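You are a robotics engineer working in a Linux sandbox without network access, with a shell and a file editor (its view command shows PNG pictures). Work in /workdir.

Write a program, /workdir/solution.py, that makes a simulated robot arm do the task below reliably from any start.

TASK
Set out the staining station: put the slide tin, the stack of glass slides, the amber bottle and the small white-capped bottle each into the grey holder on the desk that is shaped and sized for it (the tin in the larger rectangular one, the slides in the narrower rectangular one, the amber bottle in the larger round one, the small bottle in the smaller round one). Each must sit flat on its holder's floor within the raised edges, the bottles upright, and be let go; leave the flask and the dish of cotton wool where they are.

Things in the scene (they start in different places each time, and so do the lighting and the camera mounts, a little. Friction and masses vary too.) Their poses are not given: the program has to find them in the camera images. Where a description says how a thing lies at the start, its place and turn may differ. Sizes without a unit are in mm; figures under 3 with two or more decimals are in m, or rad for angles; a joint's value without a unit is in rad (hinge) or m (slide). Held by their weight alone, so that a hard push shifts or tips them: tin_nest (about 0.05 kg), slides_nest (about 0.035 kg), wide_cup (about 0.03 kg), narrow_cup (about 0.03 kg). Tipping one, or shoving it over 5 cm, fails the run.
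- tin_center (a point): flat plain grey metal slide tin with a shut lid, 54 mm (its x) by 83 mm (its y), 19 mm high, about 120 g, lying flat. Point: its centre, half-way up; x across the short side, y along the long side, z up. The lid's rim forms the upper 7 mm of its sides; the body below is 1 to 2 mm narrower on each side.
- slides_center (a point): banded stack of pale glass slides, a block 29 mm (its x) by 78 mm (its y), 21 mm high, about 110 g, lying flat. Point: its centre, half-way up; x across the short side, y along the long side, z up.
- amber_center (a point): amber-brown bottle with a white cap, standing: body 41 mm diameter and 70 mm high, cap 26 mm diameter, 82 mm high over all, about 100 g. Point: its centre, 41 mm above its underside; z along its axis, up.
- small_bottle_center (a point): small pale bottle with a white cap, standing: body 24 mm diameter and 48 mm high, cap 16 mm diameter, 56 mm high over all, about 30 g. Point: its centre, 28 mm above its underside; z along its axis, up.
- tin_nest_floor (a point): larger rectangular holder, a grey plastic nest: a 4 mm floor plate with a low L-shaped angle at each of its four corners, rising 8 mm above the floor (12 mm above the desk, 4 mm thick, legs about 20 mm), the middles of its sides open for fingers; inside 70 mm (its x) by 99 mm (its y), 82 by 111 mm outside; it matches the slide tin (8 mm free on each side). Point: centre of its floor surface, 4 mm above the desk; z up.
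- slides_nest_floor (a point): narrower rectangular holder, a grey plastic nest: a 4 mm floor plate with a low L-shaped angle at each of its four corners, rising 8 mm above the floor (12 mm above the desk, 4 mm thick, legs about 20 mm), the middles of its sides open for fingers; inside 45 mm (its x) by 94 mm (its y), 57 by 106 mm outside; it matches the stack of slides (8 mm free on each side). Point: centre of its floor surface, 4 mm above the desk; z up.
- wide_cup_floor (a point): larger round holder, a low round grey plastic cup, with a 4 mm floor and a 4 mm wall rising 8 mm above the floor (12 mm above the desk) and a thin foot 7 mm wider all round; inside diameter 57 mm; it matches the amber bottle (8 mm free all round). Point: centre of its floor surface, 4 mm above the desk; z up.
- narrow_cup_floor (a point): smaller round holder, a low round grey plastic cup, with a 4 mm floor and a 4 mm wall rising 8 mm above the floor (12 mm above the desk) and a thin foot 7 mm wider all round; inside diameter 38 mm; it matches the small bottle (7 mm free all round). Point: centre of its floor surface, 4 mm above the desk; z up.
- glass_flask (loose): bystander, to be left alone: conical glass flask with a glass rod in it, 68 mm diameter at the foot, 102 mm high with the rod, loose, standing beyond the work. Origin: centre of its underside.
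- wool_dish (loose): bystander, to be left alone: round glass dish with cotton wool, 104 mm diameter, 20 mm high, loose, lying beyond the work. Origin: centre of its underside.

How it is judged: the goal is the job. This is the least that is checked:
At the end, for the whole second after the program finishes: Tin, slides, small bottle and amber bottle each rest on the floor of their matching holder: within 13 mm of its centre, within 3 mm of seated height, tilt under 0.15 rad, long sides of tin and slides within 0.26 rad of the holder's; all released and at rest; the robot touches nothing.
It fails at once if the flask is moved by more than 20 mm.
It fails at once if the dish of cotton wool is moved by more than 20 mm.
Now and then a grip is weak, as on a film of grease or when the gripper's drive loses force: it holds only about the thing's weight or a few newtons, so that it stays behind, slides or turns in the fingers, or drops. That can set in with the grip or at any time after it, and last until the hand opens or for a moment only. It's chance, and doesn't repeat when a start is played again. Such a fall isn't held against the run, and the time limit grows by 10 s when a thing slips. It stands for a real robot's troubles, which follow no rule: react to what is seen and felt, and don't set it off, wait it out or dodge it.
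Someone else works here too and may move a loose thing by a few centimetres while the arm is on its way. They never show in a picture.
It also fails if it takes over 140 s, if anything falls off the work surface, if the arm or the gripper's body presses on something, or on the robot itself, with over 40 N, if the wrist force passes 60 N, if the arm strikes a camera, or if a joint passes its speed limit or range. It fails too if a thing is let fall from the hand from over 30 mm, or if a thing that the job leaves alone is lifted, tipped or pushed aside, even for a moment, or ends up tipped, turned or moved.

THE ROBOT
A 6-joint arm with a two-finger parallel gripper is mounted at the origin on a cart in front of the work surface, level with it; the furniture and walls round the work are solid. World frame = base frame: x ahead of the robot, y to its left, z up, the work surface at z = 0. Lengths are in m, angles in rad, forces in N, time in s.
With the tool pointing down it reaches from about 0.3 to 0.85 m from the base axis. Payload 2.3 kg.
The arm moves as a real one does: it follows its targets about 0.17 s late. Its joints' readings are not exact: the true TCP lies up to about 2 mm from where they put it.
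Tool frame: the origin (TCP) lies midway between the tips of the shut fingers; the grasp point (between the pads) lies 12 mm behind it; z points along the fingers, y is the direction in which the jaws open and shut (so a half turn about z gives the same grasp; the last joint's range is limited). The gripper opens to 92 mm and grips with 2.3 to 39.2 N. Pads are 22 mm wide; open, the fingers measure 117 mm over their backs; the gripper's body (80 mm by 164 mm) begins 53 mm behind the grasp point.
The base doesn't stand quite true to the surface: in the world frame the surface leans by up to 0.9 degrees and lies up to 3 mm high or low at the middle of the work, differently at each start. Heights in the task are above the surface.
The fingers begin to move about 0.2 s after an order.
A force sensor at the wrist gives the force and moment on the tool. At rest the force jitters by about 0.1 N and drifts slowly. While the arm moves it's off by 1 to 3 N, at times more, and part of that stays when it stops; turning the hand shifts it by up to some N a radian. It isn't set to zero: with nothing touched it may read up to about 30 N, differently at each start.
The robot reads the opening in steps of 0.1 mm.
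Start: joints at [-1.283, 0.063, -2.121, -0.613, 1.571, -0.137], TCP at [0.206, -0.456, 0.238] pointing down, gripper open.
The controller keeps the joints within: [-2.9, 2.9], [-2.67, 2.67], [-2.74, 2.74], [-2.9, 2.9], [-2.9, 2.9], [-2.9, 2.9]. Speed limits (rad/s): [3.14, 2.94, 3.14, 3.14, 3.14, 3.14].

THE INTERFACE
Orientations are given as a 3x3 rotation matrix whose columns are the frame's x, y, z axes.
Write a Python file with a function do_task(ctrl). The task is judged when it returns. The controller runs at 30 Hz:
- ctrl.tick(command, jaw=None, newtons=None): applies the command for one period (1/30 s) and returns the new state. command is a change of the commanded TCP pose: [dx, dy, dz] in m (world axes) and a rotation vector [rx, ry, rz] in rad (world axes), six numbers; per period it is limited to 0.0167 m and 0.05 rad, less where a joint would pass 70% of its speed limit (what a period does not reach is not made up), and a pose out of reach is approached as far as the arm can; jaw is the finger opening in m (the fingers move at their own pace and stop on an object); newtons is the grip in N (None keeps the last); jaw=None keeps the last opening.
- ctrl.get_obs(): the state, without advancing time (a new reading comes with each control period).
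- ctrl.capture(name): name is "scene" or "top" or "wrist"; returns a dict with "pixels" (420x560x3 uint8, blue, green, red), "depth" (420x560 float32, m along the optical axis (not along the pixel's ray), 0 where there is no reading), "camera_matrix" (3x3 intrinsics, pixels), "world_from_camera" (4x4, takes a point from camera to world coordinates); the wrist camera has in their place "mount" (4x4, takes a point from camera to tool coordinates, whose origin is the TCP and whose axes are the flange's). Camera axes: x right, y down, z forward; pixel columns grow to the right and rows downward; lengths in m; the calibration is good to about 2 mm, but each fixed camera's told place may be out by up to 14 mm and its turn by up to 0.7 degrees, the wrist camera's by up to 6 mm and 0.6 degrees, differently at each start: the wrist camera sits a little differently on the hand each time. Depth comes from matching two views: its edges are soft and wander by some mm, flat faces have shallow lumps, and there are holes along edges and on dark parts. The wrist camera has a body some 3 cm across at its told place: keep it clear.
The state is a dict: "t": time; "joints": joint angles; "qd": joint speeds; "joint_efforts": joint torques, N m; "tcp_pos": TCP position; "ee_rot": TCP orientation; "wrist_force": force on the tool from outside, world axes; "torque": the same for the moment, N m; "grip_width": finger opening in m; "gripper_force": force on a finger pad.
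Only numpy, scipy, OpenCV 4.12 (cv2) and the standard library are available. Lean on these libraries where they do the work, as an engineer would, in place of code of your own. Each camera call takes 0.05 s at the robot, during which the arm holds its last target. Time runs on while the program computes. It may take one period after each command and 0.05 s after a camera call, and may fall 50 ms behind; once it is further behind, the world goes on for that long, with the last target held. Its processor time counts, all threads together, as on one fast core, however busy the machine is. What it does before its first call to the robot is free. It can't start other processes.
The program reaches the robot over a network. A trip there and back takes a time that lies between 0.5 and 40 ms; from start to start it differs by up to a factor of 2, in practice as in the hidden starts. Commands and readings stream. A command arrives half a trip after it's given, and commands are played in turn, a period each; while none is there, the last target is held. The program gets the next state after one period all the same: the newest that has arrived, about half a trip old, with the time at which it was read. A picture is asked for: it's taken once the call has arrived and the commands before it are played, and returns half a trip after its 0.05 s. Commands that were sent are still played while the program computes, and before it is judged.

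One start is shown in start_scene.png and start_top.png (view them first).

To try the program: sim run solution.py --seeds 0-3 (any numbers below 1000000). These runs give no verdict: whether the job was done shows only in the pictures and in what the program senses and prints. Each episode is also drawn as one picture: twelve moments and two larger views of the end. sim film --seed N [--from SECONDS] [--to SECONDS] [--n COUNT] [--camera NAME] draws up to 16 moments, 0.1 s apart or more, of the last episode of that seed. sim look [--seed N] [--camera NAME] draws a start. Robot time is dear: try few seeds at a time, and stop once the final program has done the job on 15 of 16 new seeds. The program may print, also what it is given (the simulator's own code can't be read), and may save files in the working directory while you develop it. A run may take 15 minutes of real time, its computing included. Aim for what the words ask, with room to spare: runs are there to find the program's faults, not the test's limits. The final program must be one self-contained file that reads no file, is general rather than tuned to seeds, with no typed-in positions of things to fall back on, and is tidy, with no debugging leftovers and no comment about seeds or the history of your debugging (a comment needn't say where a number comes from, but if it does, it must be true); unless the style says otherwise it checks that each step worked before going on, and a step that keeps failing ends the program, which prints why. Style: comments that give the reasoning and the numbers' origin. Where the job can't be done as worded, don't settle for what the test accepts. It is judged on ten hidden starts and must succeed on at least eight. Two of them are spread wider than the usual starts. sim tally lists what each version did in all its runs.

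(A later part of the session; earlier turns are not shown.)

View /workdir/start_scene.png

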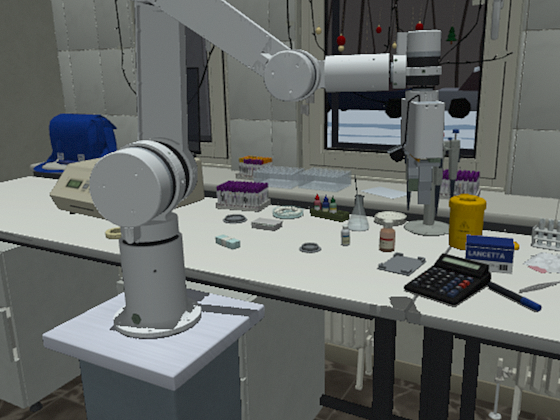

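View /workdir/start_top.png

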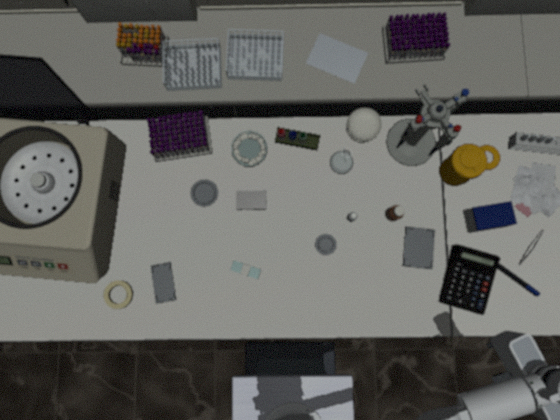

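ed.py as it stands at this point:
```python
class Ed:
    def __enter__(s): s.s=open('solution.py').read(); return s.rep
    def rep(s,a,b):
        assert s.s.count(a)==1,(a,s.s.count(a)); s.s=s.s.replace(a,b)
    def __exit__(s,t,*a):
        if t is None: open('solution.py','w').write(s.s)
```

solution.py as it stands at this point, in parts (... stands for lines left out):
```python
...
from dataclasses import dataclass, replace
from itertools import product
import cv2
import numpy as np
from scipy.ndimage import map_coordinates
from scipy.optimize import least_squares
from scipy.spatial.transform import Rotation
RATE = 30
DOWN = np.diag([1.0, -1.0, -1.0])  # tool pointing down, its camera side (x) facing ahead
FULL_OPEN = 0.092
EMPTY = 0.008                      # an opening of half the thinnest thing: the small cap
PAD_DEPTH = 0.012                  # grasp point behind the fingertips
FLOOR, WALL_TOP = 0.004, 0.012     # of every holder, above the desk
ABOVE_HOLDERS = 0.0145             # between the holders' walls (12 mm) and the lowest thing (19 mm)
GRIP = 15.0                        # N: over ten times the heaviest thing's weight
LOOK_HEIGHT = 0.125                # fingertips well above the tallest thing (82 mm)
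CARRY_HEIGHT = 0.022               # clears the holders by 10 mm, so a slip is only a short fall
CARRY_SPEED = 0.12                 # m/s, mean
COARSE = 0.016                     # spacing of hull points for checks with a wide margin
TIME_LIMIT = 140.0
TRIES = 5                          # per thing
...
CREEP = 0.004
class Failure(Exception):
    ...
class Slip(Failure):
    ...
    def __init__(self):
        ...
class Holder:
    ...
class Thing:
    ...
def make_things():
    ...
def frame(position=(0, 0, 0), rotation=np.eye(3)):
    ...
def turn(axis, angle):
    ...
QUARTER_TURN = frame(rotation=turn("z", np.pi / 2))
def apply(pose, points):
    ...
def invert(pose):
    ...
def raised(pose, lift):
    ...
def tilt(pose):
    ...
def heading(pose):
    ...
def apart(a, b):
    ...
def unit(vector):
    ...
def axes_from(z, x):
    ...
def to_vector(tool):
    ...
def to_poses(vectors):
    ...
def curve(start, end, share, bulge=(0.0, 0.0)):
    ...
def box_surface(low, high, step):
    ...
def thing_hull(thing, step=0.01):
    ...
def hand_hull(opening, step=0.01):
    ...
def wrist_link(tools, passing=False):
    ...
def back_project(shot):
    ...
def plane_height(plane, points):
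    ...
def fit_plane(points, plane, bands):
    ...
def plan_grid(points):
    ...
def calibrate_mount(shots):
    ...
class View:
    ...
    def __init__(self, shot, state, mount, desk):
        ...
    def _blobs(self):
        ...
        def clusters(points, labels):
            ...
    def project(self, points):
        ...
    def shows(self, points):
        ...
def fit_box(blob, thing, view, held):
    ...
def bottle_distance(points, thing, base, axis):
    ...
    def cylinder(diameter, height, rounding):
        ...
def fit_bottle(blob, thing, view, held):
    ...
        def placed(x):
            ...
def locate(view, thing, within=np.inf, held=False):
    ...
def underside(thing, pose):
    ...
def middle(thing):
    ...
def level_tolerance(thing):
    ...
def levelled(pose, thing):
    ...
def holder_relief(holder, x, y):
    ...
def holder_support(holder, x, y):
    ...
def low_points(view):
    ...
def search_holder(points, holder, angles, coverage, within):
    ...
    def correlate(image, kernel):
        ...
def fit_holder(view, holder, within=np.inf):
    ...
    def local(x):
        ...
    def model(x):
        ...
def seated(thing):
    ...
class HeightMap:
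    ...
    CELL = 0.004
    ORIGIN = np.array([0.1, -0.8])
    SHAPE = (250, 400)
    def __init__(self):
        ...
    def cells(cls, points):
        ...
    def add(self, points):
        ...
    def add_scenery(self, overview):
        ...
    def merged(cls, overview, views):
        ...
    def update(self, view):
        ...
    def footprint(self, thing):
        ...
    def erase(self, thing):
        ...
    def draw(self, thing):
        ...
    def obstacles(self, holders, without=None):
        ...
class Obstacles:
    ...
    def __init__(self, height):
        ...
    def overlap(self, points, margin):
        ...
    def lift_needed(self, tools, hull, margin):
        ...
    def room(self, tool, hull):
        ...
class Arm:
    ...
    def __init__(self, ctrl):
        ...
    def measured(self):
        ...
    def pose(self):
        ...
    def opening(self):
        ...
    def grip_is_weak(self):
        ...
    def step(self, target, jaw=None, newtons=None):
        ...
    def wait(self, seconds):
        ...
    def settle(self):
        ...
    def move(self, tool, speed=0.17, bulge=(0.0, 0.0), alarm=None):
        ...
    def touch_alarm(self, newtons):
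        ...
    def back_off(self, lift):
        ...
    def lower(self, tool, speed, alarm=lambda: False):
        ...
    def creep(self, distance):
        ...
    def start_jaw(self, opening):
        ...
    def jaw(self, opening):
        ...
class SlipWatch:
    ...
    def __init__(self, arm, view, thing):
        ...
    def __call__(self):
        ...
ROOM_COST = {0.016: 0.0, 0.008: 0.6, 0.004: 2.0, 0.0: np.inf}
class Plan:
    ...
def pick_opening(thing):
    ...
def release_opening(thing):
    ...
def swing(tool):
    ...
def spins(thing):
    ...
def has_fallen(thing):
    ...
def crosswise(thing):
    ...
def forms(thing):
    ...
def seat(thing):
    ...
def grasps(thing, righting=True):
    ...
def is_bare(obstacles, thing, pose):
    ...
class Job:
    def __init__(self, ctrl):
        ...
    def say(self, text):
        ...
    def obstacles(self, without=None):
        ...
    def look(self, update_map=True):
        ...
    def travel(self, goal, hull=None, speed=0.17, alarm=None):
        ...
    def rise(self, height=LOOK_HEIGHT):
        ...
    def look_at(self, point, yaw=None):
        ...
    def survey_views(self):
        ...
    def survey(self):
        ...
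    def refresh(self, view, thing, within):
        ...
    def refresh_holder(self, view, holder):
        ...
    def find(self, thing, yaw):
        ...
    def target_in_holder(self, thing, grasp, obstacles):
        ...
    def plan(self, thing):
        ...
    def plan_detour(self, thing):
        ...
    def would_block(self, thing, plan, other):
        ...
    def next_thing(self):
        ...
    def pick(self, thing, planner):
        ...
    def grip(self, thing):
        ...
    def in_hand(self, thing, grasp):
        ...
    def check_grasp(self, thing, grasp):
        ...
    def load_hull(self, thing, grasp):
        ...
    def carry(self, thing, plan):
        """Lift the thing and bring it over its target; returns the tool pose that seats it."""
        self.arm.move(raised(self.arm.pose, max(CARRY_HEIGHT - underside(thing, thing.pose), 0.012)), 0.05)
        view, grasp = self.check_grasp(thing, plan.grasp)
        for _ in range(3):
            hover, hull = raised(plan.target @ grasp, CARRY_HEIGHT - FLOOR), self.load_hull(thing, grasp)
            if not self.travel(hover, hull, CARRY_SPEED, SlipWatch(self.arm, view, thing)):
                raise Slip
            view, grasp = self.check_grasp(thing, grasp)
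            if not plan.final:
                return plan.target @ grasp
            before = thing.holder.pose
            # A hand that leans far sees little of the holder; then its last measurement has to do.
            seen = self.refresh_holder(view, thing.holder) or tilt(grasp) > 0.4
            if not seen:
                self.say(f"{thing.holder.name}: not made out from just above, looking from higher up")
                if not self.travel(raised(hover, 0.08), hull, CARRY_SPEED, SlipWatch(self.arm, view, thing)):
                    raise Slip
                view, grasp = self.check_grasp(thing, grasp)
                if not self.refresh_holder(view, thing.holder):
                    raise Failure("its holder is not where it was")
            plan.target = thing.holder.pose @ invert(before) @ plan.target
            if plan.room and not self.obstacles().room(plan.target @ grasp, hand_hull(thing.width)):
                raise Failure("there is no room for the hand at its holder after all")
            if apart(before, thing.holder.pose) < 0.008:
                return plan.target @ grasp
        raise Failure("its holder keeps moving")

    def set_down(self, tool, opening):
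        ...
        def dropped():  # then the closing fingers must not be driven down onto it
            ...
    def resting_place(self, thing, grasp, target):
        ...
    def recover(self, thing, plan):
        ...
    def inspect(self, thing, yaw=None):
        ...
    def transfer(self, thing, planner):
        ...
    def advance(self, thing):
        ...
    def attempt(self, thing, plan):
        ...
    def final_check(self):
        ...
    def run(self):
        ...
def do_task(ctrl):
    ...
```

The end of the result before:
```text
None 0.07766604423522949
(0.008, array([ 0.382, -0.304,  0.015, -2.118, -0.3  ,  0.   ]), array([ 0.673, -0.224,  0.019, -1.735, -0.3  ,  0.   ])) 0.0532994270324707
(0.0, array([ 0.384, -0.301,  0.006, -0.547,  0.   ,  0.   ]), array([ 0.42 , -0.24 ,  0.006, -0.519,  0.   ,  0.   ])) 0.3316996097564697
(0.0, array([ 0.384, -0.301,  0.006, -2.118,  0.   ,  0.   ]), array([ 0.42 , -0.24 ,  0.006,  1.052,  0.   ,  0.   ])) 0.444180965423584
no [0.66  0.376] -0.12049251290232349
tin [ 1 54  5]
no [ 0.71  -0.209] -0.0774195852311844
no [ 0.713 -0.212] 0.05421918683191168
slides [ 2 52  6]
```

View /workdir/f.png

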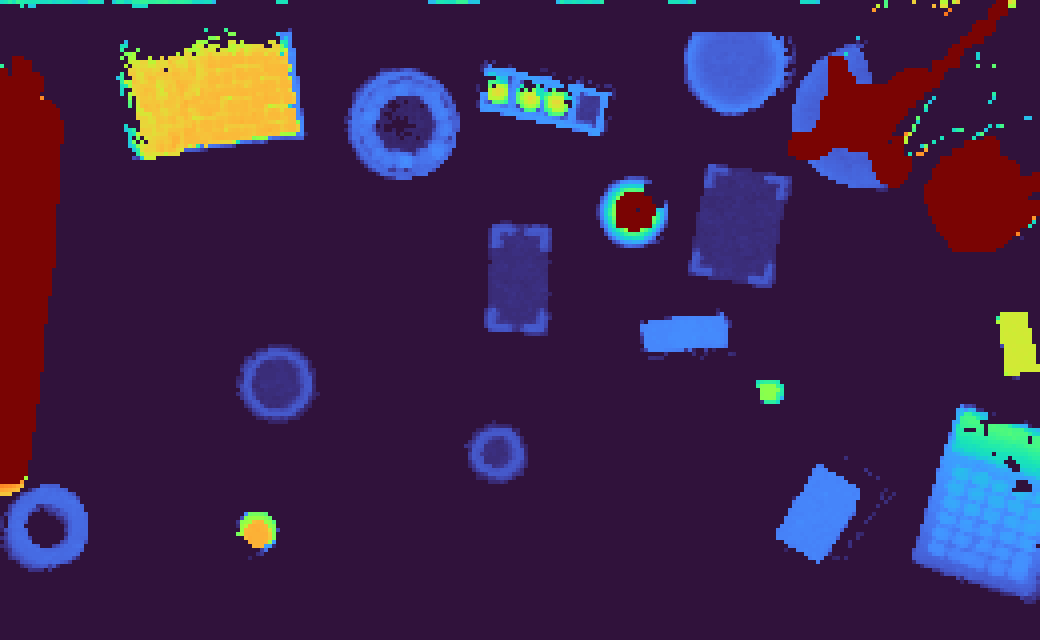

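```bash
cd /workdir; python3 - <<'E'
from ed import Ed
with Ed() as rep:
    rep('''                if not self.travel(raised(hover, 0.08), hull,''','''                lookout = raised(hover, 0.08) @ frame((-0.06, 0, 0))  # the load no longer hides it
                if not self.travel(lookout, hull,''')
E
cat > inj4.py <<'E'

_sv=Job.survey
def sv(self):
    _sv(self)
    for t,d in zip(self.things,((.02,.02),(-.015,.02),(.0,-.025),(.025,0))): t.holder.pose=frame((*d,0))@t.holder.pose
Job.survey=sv
E
cat solution.py devtail.py > dev.py; (sim run dev.py --seeds 203; sim run dev.py --seeds 206;  cat solution.py devtail.py inj4.py > dev.py; sim run dev.py --seeds 206) | cut -c1-170 | grep -v -e '  see'
```

```text
seed 203: ran (86.45 s, 2.17 s of it while the program computed)
  peaks (forces smoothed over 0.04 s; joint_speed as a share of its limit): {'wrist_N': 6.07, 'joint_speed': 0.45}; upsets: ['tin was moved 23 mm at 24.7 s']
  printed:
     14.1 s     picked slides room=0.016 pick=[ 0.57 -0.17  0.01 -1.49  0.    0.  ] place=[ 0.62  0.    0.01 -0.04  0.    0.  ]
     15.1 s     hand [ 0.5 -0.4  0.6] w=28.5 base=[ 565.5 -167.1   21.7] tilt=0.005
     18.2 s     hand [-0.2 -0.1  0. ] w=28.5 base=[620.1  -0.3  21.7] tilt=0.007
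     18.2 s     holder True [-1.  -0.7] -0.003
             creep True 2.1
     23.0 s     holder True [-0.2  0. ] -0.003
     23.0 s  slides: seated, 0.6 mm off centre
     29.0 s     picked small bottle room=0.016 pick=[ 0.51 -0.25  0.02 -0.52  0.    0.  ] place=[0.44 0.02 0.02 0.   0.   0.  ]
     30.0 s     hand [0.3 0.2 0.5] w=23.0 base=[ 506.9 -252.6   21.9] tilt=0.045
     33.5 s     hand [ 0.1 -0.3 -0.1] w=23.0 base=[445.5  20.8  22.9] tilt=0.044
     33.5 s     holder True [-1.4 -1.6] 0.000
             creep True 2.5
     38.6 s     holder True [ 0.2 -0.4] 0.000
     38.6 s  small bottle: seated, 0.6 mm off centre
     44.8 s     picked amber bottle room=0.016 pick=[0.36 0.26 0.03 0.52 0.   0.  ] place=[0.52 0.24 0.04 0.52 0.   0.  ]
     45.8 s     hand [-0.3 -0.4  0.4] w=39.9 base=[363.1 262.2  21.7] tilt=0.038
     48.1 s     hand [-0.1  0.1  2.7] w=39.6 base=[515.5 241.9  19.7] tilt=0.021
     48.1 s     holder True [-2.2 -2.4] 0.000
             creep True 2.7
     53.1 s     holder True [0.4 0. ] 0.000
     53.1 s  amber bottle: seated, 1.4 mm off centre
     63.8 s     picked tin room=0.008 pick=[ 0.38 -0.3   0.01 -2.12 -0.3   0.  ] place=[ 0.67 -0.22  0.02 -1.74 -0.3   0.  ]
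     64.8 s     hand [ 0.2 -0.1  0.6] w=83.7 base=[ 385.  -301.3   21.8] tilt=0.004
     72.2 s     hand [ 0.1 -0.1  0.1] w=83.7 base=[ 674.2 -221.    22. ] tilt=0.007
     72.2 s     holder True [ 1.  -0.1] -0.003
             creep True 2.0
     79.6 s     holder True [-0.6 -0.6] -0.001
     79.6 s  tin: seated, 1.1 mm off centre
     85.0 s  all four things are in their holders
    data/r_179922561315.pkl
seed 203 drawn, picture: /workdir/pics/film_50_203.png
1 run
seed 206: ran (83.43 s, 1.75 s of it while the program computed)
  peaks (forces smoothed over 0.04 s; joint_speed as a share of its limit): {'wrist_N': 4.59, 'joint_speed': 0.32}; upsets: ['tin was moved 22 mm at 9.1 s']
  printed:
     13.3 s     picked tin room=0.016 pick=[ 0.48  0.15  0.01 -0.41  0.    0.  ] place=[ 0.45 -0.2   0.01 -0.1   0.    0.  ]
     14.3 s     hand [ 0.6 -0.3  1.1] w=52.8 base=[475.7 146.5  21.4] tilt=0.002
     18.6 s     hand [ 0.  -0.2 -0. ] w=52.8 base=[ 447.7 -196.6   23.5] tilt=0.001
     18.6 s     holder True [ 1.2 -0.1] -0.006
             creep True 2.2
     23.6 s     holder True [-0.6  0.2] 0.004
     23.6 s  tin: seated, 0.7 mm off centre
     31.3 s     picked slides room=0.016 pick=[ 0.53  0.34  0.01 -0.69  0.    0.  ] place=[ 0.41 -0.31  0.01  0.22  0.    0.  ]
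     32.2 s     hand [ 0.2 -0.2  1.1] w=28.5 base=[526.2 341.7  21.8] tilt=0.005
     40.7 s     hand [ 0.1 -0.1 -0. ] w=28.5 base=[ 411.1 -307.    24.9] tilt=0.003
     40.7 s     holder True [ 1.3 -0. ] -0.003
             creep True 2.3
     45.7 s     holder True [-0.9  0.4] 0.005
     45.7 s  slides: seated, 0.7 mm off centre
     52.2 s     picked small bottle room=0.016 pick=[0.55 0.02 0.02 0.   0.   0.  ] place=[ 0.57 -0.18  0.02 -0.52  0.    0.  ]
     53.2 s     hand [-0.4 -0.3  0.6] w=23.0 base=[549.6  15.   21.9] tilt=0.010
     55.7 s     hand [-0.   0.1  0. ] w=23.0 base=[ 570.5 -182.2   22.9] tilt=0.014
     55.7 s     holder True [ 1.4 -0.4] 0.000
             creep True 2.7
     60.8 s     holder True [-0.2  0.5] 0.000
     60.8 s  small bottle: seated, 0.1 mm off centre
     66.8 s     picked amber bottle room=0.016 pick=[ 0.65  0.02  0.03 -0.    0.    0.  ] place=[0.58 0.21 0.04 0.52 0.   0.  ]
     67.7 s     hand [0.1 0.1 0.9] w=39.9 base=[654.2  22.6  22. ] tilt=0.036
     70.3 s     hand [ 0.1 -0.1 -0.1] w=39.9 base=[577.5 205.8  23. ] tilt=0.036
     70.3 s     holder True [ 1.7 -1. ] 0.000
             creep True 2.9
     75.6 s     holder True [-0.3  0. ] 0.000
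     75.6 s  amber bottle: seated, 0.1 mm off centre
     81.9 s  all four things are in their holders
    data/r_179922573341.pkl
seed 206 drawn, picture: /workdir/pics/film_51_206.png
1 run
seed 206: ran (91.88 s, 2.22 s of it while the program computed)
  peaks (forces smoothed over 0.04 s; joint_speed as a share of its limit): {'wrist_N': 4.76, 'joint_speed': 0.33}; upsets: ['tin was moved 22 mm at 8.9 s']
  printed:
     13.0 s     picked tin room=0.016 pick=[ 0.48  0.15  0.01 -0.41  0.    0.  ] place=[ 0.47 -0.18  0.01 -0.1   0.    0.  ]
     13.9 s     hand [ 0.7 -0.2  1.1] w=52.5 base=[475.6 146.4  21.4] tilt=0.002
     18.0 s     hand [0. 0. 0.] w=52.5 base=[ 467.7 -176.8   23.4] tilt=0.000
     18.0 s     holder False [0. 0.] 0.000
     18.0 s  tin nest: not made out from just above, looking from higher up
     20.1 s     hand [-0. -0. -0.] w=52.5 base=[ 407.9 -170.6  102.4] tilt=0.001
     20.1 s     holder True [-19.  -20.2] 0.000
     22.1 s     hand [ 0. -0.  0.] w=52.5 base=[ 448.8 -197.1   23.3] tilt=0.002
     22.1 s     holder True [ 0.1 -0.1] -0.005
             creep True 2.1
     26.9 s     holder True [-0.4  0.4] 0.004
     26.9 s  tin: seated, 0.9 mm off centre
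     34.6 s     picked slides room=0.016 pick=[ 0.53  0.34  0.01 -0.68  0.    0.  ] place=[ 0.4  -0.29  0.01  0.22  0.    0.  ]
     35.5 s     hand [-0.  -0.2  1.2] w=28.5 base=[526.3 341.9  21.7] tilt=0.003
     43.8 s     hand [ 0. -0. -0.] w=28.5 base=[ 396.1 -287.1   24.8] tilt=0.004
     43.8 s     holder True [ 16.3 -19.9] -0.005
     46.0 s     hand [-0.  0.  0.] w=28.5 base=[ 412.4 -306.9   22.6] tilt=0.002
     46.0 s     holder True [ 0.1 -0.3] 0.008
             creep True 2.4
     50.8 s     holder True [-0.9  0.7] -0.004
     50.8 s  slides: seated, 1.2 mm off centre
     57.3 s     picked small bottle room=0.016 pick=[ 0.55  0.02  0.02 -0.    0.    0.  ] place=[ 0.57 -0.21  0.02 -0.52  0.    0.  ]
     58.3 s     hand [-0.2  0.   0.7] w=22.9 base=[549.6  14.3  21.9] tilt=0.019
     61.1 s     hand [-0.  -0.1 -0. ] w=22.9 base=[ 570.6 -207.    23. ] tilt=0.010
     61.1 s     holder True [ 1.4 24.6] 0.000
     62.4 s     hand [ 0.1  0.  -0. ] w=22.9 base=[ 571.8 -182.9   22.8] tilt=0.011
     62.4 s     holder True [0.  0.1] 0.000
             creep True 2.7
     67.4 s     holder True [-0.   0.4] 0.000
     67.4 s  small bottle: seated, 0.1 mm off centre
     73.5 s     picked amber bottle room=0.016 pick=[ 0.65  0.02  0.03 -0.    0.    0.  ] place=[0.6  0.21 0.04 0.52 0.   0.  ]
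     74.3 s     hand [0.2 0.1 1.1] w=39.9 base=[654.1  22.4  22. ] tilt=0.035
     77.6 s     hand [-0.1 -0.  -0. ] w=39.9 base=[602.8 205.8  22.6] tilt=0.036
     77.6 s     holder True [-23.4  -1. ] 0.000
     78.9 s     hand [ 0.1 -0.1 -0. ] w=39.9 base=[579.5 205.   23.1] tilt=0.034
     78.9 s     holder True [-0.3  0.1] 0.000
             creep True 2.9
     84.0 s     holder True [-0.1  0.1] 0.000
     84.0 s  amber bottle: seated, 0.4 mm off centre
     90.4 s  all four things are in their holders
    data/r_179922587744.pkl
seed 206 drawn, picture: /workdir/pics/film_52_206.png
1 run
```

```bash
cd /workdir; rm -f data/r_*; python3 -m pyflakes solution.py; awk 'length>120' solution.py; md5sum solution.py; sim run solution.py --seeds 300-307 | tee o4.txt | grep -v drawn
```

```text
5ab4495bd22af3151c5be13d19b80fca  solution.py
seed 300: ran (94.87 s, 2.6 s of it while the program computed)
  peaks (forces smoothed over 0.04 s; joint_speed as a share of its limit): {'wrist_N': 3.92, 'joint_speed': 0.49}; upsets: ['tin was moved 15 mm at 10.0 s']
  printed:
     27.6 s  tin: seated, 0.4 mm off centre
     46.9 s  small bottle: seated, 0.2 mm off centre
     63.5 s  amber bottle: seated, 0.3 mm off centre
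     88.7 s  slides: seated, 1.1 mm off centre
     93.5 s  all four things are in their holders
seed 301: ran (89.48 s, 2.14 s of it while the program computed)
  peaks (forces smoothed over 0.04 s; joint_speed as a share of its limit): {'wrist_N': 5.87, 'joint_speed': 0.43}; upsets: ['tin was moved 23 mm at 10.6 s']
  printed:
     28.6 s  tin: seated, 0.7 mm off centre
     51.6 s  slides: seated, 0.8 mm off centre
     68.3 s  small bottle: seated, 0.4 mm off centre
     83.5 s  amber bottle: seated, 0.5 mm off centre
     88.1 s  all four things are in their holders
seed 302: ran (87.9 s, 2.17 s of it while the program computed)
  peaks (forces smoothed over 0.04 s; joint_speed as a share of its limit): {'wrist_N': 4.77, 'joint_speed': 0.41}; upsets: ['tin was moved 35 mm at 9.2 s']
  printed:
     22.7 s  tin: seated, 0.7 mm off centre
     31.8 s  slides: it slipped in the hand
     47.5 s  slides: seated, 0.8 mm off centre
     65.5 s  small bottle: seated, 1.9 mm off centre
     84.4 s  amber bottle: seated, 0.6 mm off centre
     86.4 s  all four things are in their holders
seed 303: ran (92.28 s, 1.85 s of it while the program computed)
  peaks (forces smoothed over 0.04 s; joint_speed as a share of its limit): {'wrist_N': 4.06, 'joint_speed': 0.37}
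  printed:
     26.5 s  tin: seated, 0.4 mm off centre
     44.9 s  slides: seated, 0.7 mm off centre
     52.9 s  small bottle: it slipped in the hand
     69.5 s  small bottle: seated, 0.5 mm off centre
     86.6 s  amber bottle: seated, 1.0 mm off centre
     90.9 s  all four things are in their holders
seed 304: ran (97.07 s, 2.26 s of it while the program computed)
  peaks (forces smoothed over 0.04 s; joint_speed as a share of its limit): {'wrist_N': 4.58, 'joint_speed': 0.46}
  printed:
     15.2 s  tin: it slipped in the hand
     30.8 s  tin: seated, 0.4 mm off centre
     45.4 s  slides: seated, 0.8 mm off centre
     63.8 s  small bottle: seated, 0.9 mm off centre
     88.8 s  amber bottle: seated, 1.1 mm off centre
     95.7 s  all four things are in their holders
seed 305: ran (89.92 s, 1.64 s of it while the program computed)
  peaks (forces smoothed over 0.04 s; joint_speed as a share of its limit): {'wrist_N': 4.59, 'joint_speed': 0.33}; upsets: ['tin was moved 32 mm at 1.3 s']
  printed:
     23.6 s  tin: seated, 0.5 mm off centre
     42.0 s  small bottle: seated, 1.1 mm off centre
     59.8 s  amber bottle: seated, 1.1 mm off centre
     83.5 s  slides: seated, 1.2 mm off centre
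     88.5 s  all four things are in their holders
seed 306: ran (95.21 s, 2.0 s of it while the program computed)
  peaks (forces smoothed over 0.04 s; joint_speed as a share of its limit): {'wrist_N': 5.85, 'joint_speed': 0.44}; upsets: ['tin was moved 31 mm at 17.5 s']
  printed:
     27.6 s  slides: seated, 0.6 mm off centre
     49.3 s  small bottle: seated, 0.8 mm off centre
     67.6 s  amber bottle: seated, 1.5 mm off centre
     89.0 s  tin: seated, 0.5 mm off centre
     93.8 s  all four things are in their holders
seed 307: ran (83.52 s, 1.82 s of it while the program computed)
  peaks (forces smoothed over 0.04 s; joint_speed as a share of its limit): {'wrist_N': 5.61, 'joint_speed': 0.41}
  printed:
     25.0 s  tin: seated, 0.3 mm off centre
     44.6 s  slides: seated, 0.4 mm off centre
     62.2 s  small bottle: seated, 0.9 mm off centre
     79.9 s  amber bottle: seated, 0.6 mm off centre
     82.1 s  all four things are in their holders
8 run
```

```bash
cd /workdir; sim run solution.py --seeds 308-315 | tee o5.txt | grep -v drawn; python3 - <<'E'
import re,cv2,numpy as np
f=re.findall(r'picture: (\S+)',open('o4.txt').read()+open('o5.txt').read())
im=[cv2.imread(x)[675+100:675+370,600+110:600+510] for x in f]
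im=[cv2.putText(cv2.resize(i,None,fx=1.35,fy=1.35),x[-7:-4],(5,25),0,.8,(0,0,255),2) for i,x in zip(im,f)]
cv2.imwrite('m.png',np.vstack([np.hstack(im[i:i+4]) for i in range(0,16,4)]))
E
```

View /workdir/m.png

```text
seed 308: ran (103.4 s, 1.79 s of it while the program computed)
  peaks (forces smoothed over 0.04 s; joint_speed as a share of its limit): {'wrist_N': 4.38, 'joint_speed': 0.47}; upsets: ['tin was moved 21 mm at 9.5 s']
  printed:
     24.1 s  tin: seated, 0.7 mm off centre
     32.5 s  slides: it slipped in the hand
     39.8 s  slides: it slipped in the hand
     57.4 s  small bottle: seated, 0.9 mm off centre
     73.8 s  amber bottle: seated, 0.3 mm off centre
     97.3 s  slides: seated, 1.2 mm off centre
    102.0 s  all four things are in their holders
seed 309: ran (82.89 s, 1.62 s of it while the program computed)
  peaks (forces smoothed over 0.04 s; joint_speed as a share of its limit): {'wrist_N': 4.21, 'joint_speed': 0.31}
  printed:
     27.0 s  tin: seated, 0.7 mm off centre
     43.3 s  slides: seated, 0.6 mm off centre
     62.0 s  small bottle: seated, 0.9 mm off centre
     77.1 s  amber bottle: seated, 1.3 mm off centre
     81.5 s  all four things are in their holders
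seed 310: ran (81.63 s, 1.52 s of it while the program computed)
  peaks (forces smoothed over 0.04 s; joint_speed as a share of its limit): {'wrist_N': 3.21, 'joint_speed': 0.45}
  printed:
     22.4 s  tin: seated, 0.5 mm off centre
     46.0 s  slides: seated, 0.5 mm off centre
     60.9 s  small bottle: seated, 1.0 mm off centre
     78.0 s  amber bottle: seated, 0.8 mm off centre
     80.2 s  all four things are in their holders
seed 311: ran (99.27 s, 2.2 s of it while the program computed)
  peaks (forces smoothed over 0.04 s; joint_speed as a share of its limit): {'wrist_N': 5.24, 'joint_speed': 0.44}
  printed:
     34.5 s  tin: seated, 2.8 mm off centre
     52.2 s  slides: seated, 0.6 mm off centre
     70.6 s  small bottle: seated, 0.4 mm off centre
     93.3 s  amber bottle: seated, 0.5 mm off centre
     97.8 s  all four things are in their holders
seed 312: ran (76.57 s, 1.87 s of it while the program computed)
  peaks (forces smoothed over 0.04 s; joint_speed as a share of its limit): {'wrist_N': 6.44, 'joint_speed': 0.56}; upsets: ['tin was moved 31 mm at 9.4 s']
  printed:
     24.7 s  tin: seated, 1.6 mm off centre
     40.2 s  slides: seated, 0.4 mm off centre
     56.6 s  small bottle: seated, 1.0 mm off centre
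     70.8 s  amber bottle: seated, 0.4 mm off centre
     75.2 s  all four things are in their holders
seed 313: ran (110.39 s, 1.98 s of it while the program computed)
  peaks (forces smoothed over 0.04 s; joint_speed as a share of its limit): {'wrist_N': 4.61, 'joint_speed': 0.27}; upsets: ['tin was moved 16 mm at 9.2 s']
  printed:
     33.4 s  tin: seated, 0.4 mm off centre
     51.5 s  slides: seated, 0.7 mm off centre
     63.0 s  small bottle: it slipped in the hand
     82.1 s  small bottle: seated, 1.0 mm off centre
     99.3 s  amber bottle: seated, 0.3 mm off centre
    108.9 s  all four things are in their holders
seed 314: ran (90.77 s, 2.73 s of it while the program computed)
  peaks (forces smoothed over 0.04 s; joint_speed as a share of its limit): {'wrist_N': 5.02, 'joint_speed': 0.5}; upsets: ['tin was moved 18 mm at 10.3 s']
  printed:
     24.0 s  slides: seated, 0.2 mm off centre
     41.4 s  small bottle: seated, 0.9 mm off centre
     58.4 s  amber bottle: seated, 0.2 mm off centre
     82.3 s  tin: seated, 1.0 mm off centre
     89.4 s  all four things are in their holders
seed 315: ran (72.8 s, 1.54 s of it while the program computed)
  peaks (forces smoothed over 0.04 s; joint_speed as a share of its limit): {'wrist_N': 4.8, 'joint_speed': 0.39}
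  printed:
     23.8 s  tin: seated, 0.7 mm off centre
     39.8 s  slides: seated, 0.6 mm off centre
     54.7 s  small bottle: seated, 1.6 mm off centre
     69.0 s  amber bottle: seated, 0.3 mm off centre
     71.4 s  all four things are in their holders
8 run
```

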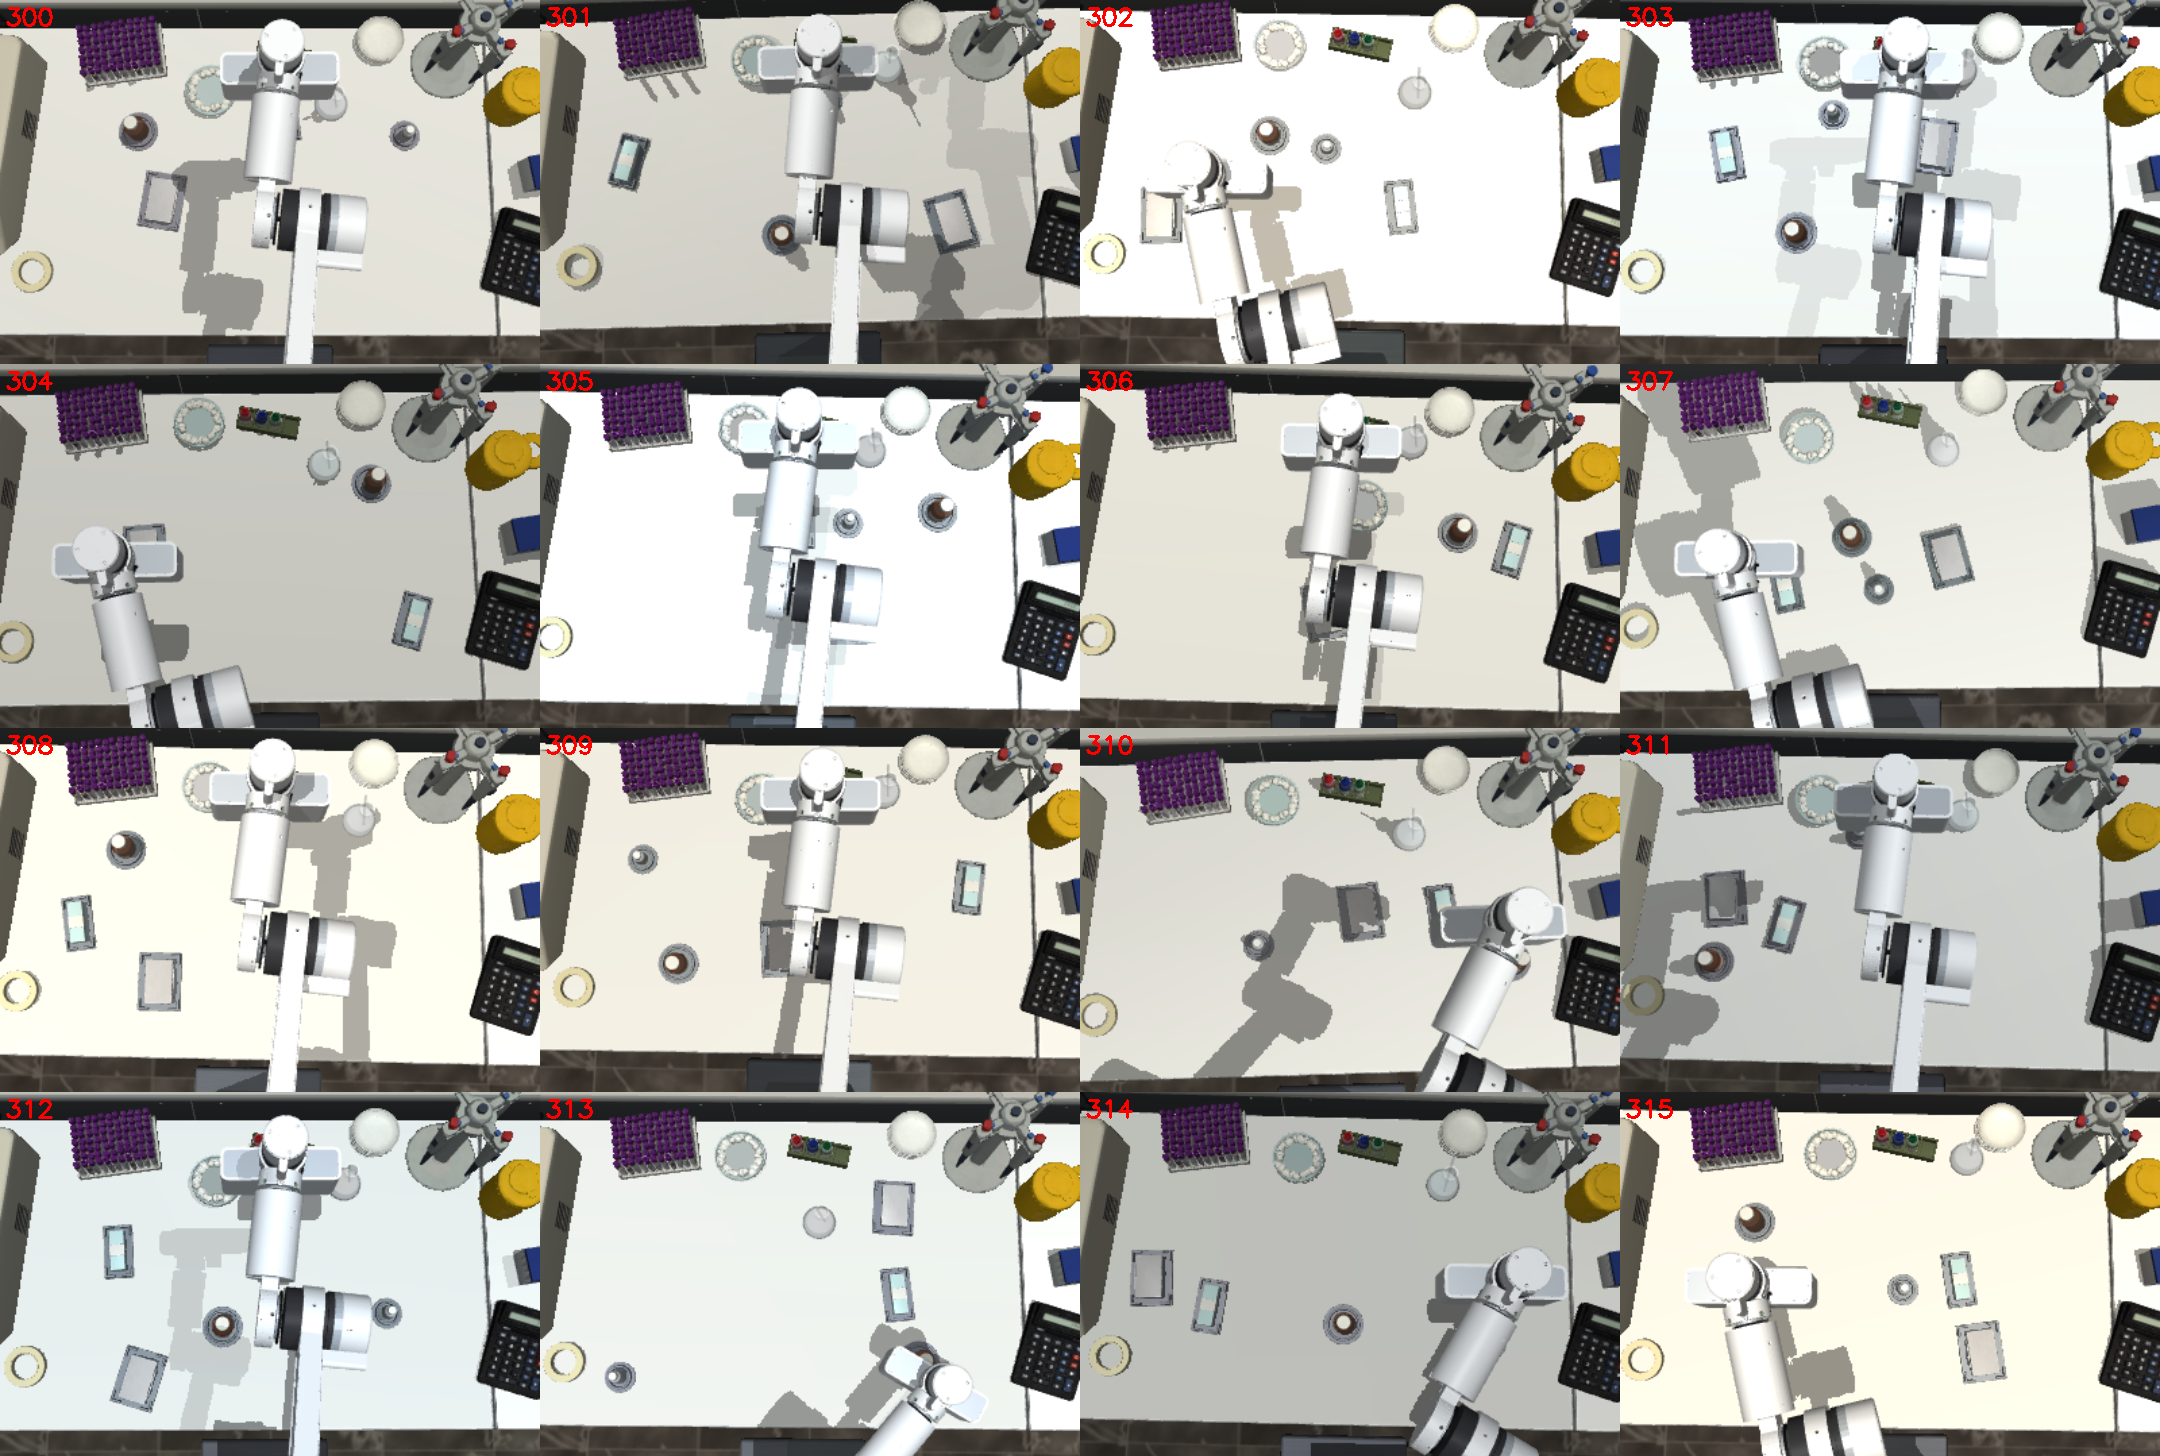

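```bash
cd /workdir; md5sum solution.py; grep -n -i -E 'seed|debug|pickle|open\(' solution.py; sim tally | tail -25; rm -rf data __pycache__ a.py b.py v.py v1.py v2.py sol2.py rp.py off.py lg.py ed.py dev*.py inj*.py probe*.py o?.txt f.png h.png m.png r.png w?.png; ls
```

```text
5ab4495bd22af3151c5be13d19b80fca  solution.py
versions 1-6: 17 runs
version 7, dev.py: 3 runs, on seeds 8-10; peak wrist force 3 N, highest fall 8 mm, largest shift of a thing to be left alone 0 mm
version 8, dev.py: 3 runs, on seeds 11-13; peak wrist force 5 N, highest fall 15 mm, largest shift of a thing to be left alone 0 mm
version 9, dev.py: 1 runs, on seeds 13; peak wrist force 5 N, highest fall 0 mm, largest shift of a thing to be left alone 0 mm
version 10, dev.py: 2 runs, on seeds 9-10; peak wrist force 6 N, highest fall 8 mm, largest shift of a thing to be left alone 0 mm
version 11, solution.py: 8 runs, on seeds 100-107; peak wrist force 6 N, highest fall 4 mm, largest shift of a thing to be left alone 0 mm
version 12, dev.py: 3 runs, on seeds 100,105-106; peak wrist force 0 N, highest fall 0 mm, largest shift of a thing to be left alone 0 mm
version 13, dev.py: 1 runs, on seeds 105; peak wrist force 4 N, highest fall 0 mm, largest shift of a thing to be left alone 0 mm
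version 14, solution.py: 8 runs, on seeds 200-207; peak wrist force 23 N, highest fall 2 mm, largest shift of a thing to be left alone 0 mm
version 15, dev.py: 3 runs, on seeds 203-204,206; peak wrist force 0 N, highest fall 0 mm, largest shift of a thing to be left alone 0 mm
version 16, dev.py: 2 runs, on seeds 203,206; peak wrist force 6 N, highest fall 0 mm, largest shift of a thing to be left alone 0 mm
version 17, dev.py: 1 runs, on seeds 206; peak wrist force 5 N, highest fall 0 mm, largest shift of a thing to be left alone 0 mm
version 18, solution.py as it stands: 16 runs, on seeds 300-315; peak wrist force 6 N, highest fall 0 mm, largest shift of a thing to be left alone 0 mm
pics
solution.py
start_scene.png
start_top.png
```

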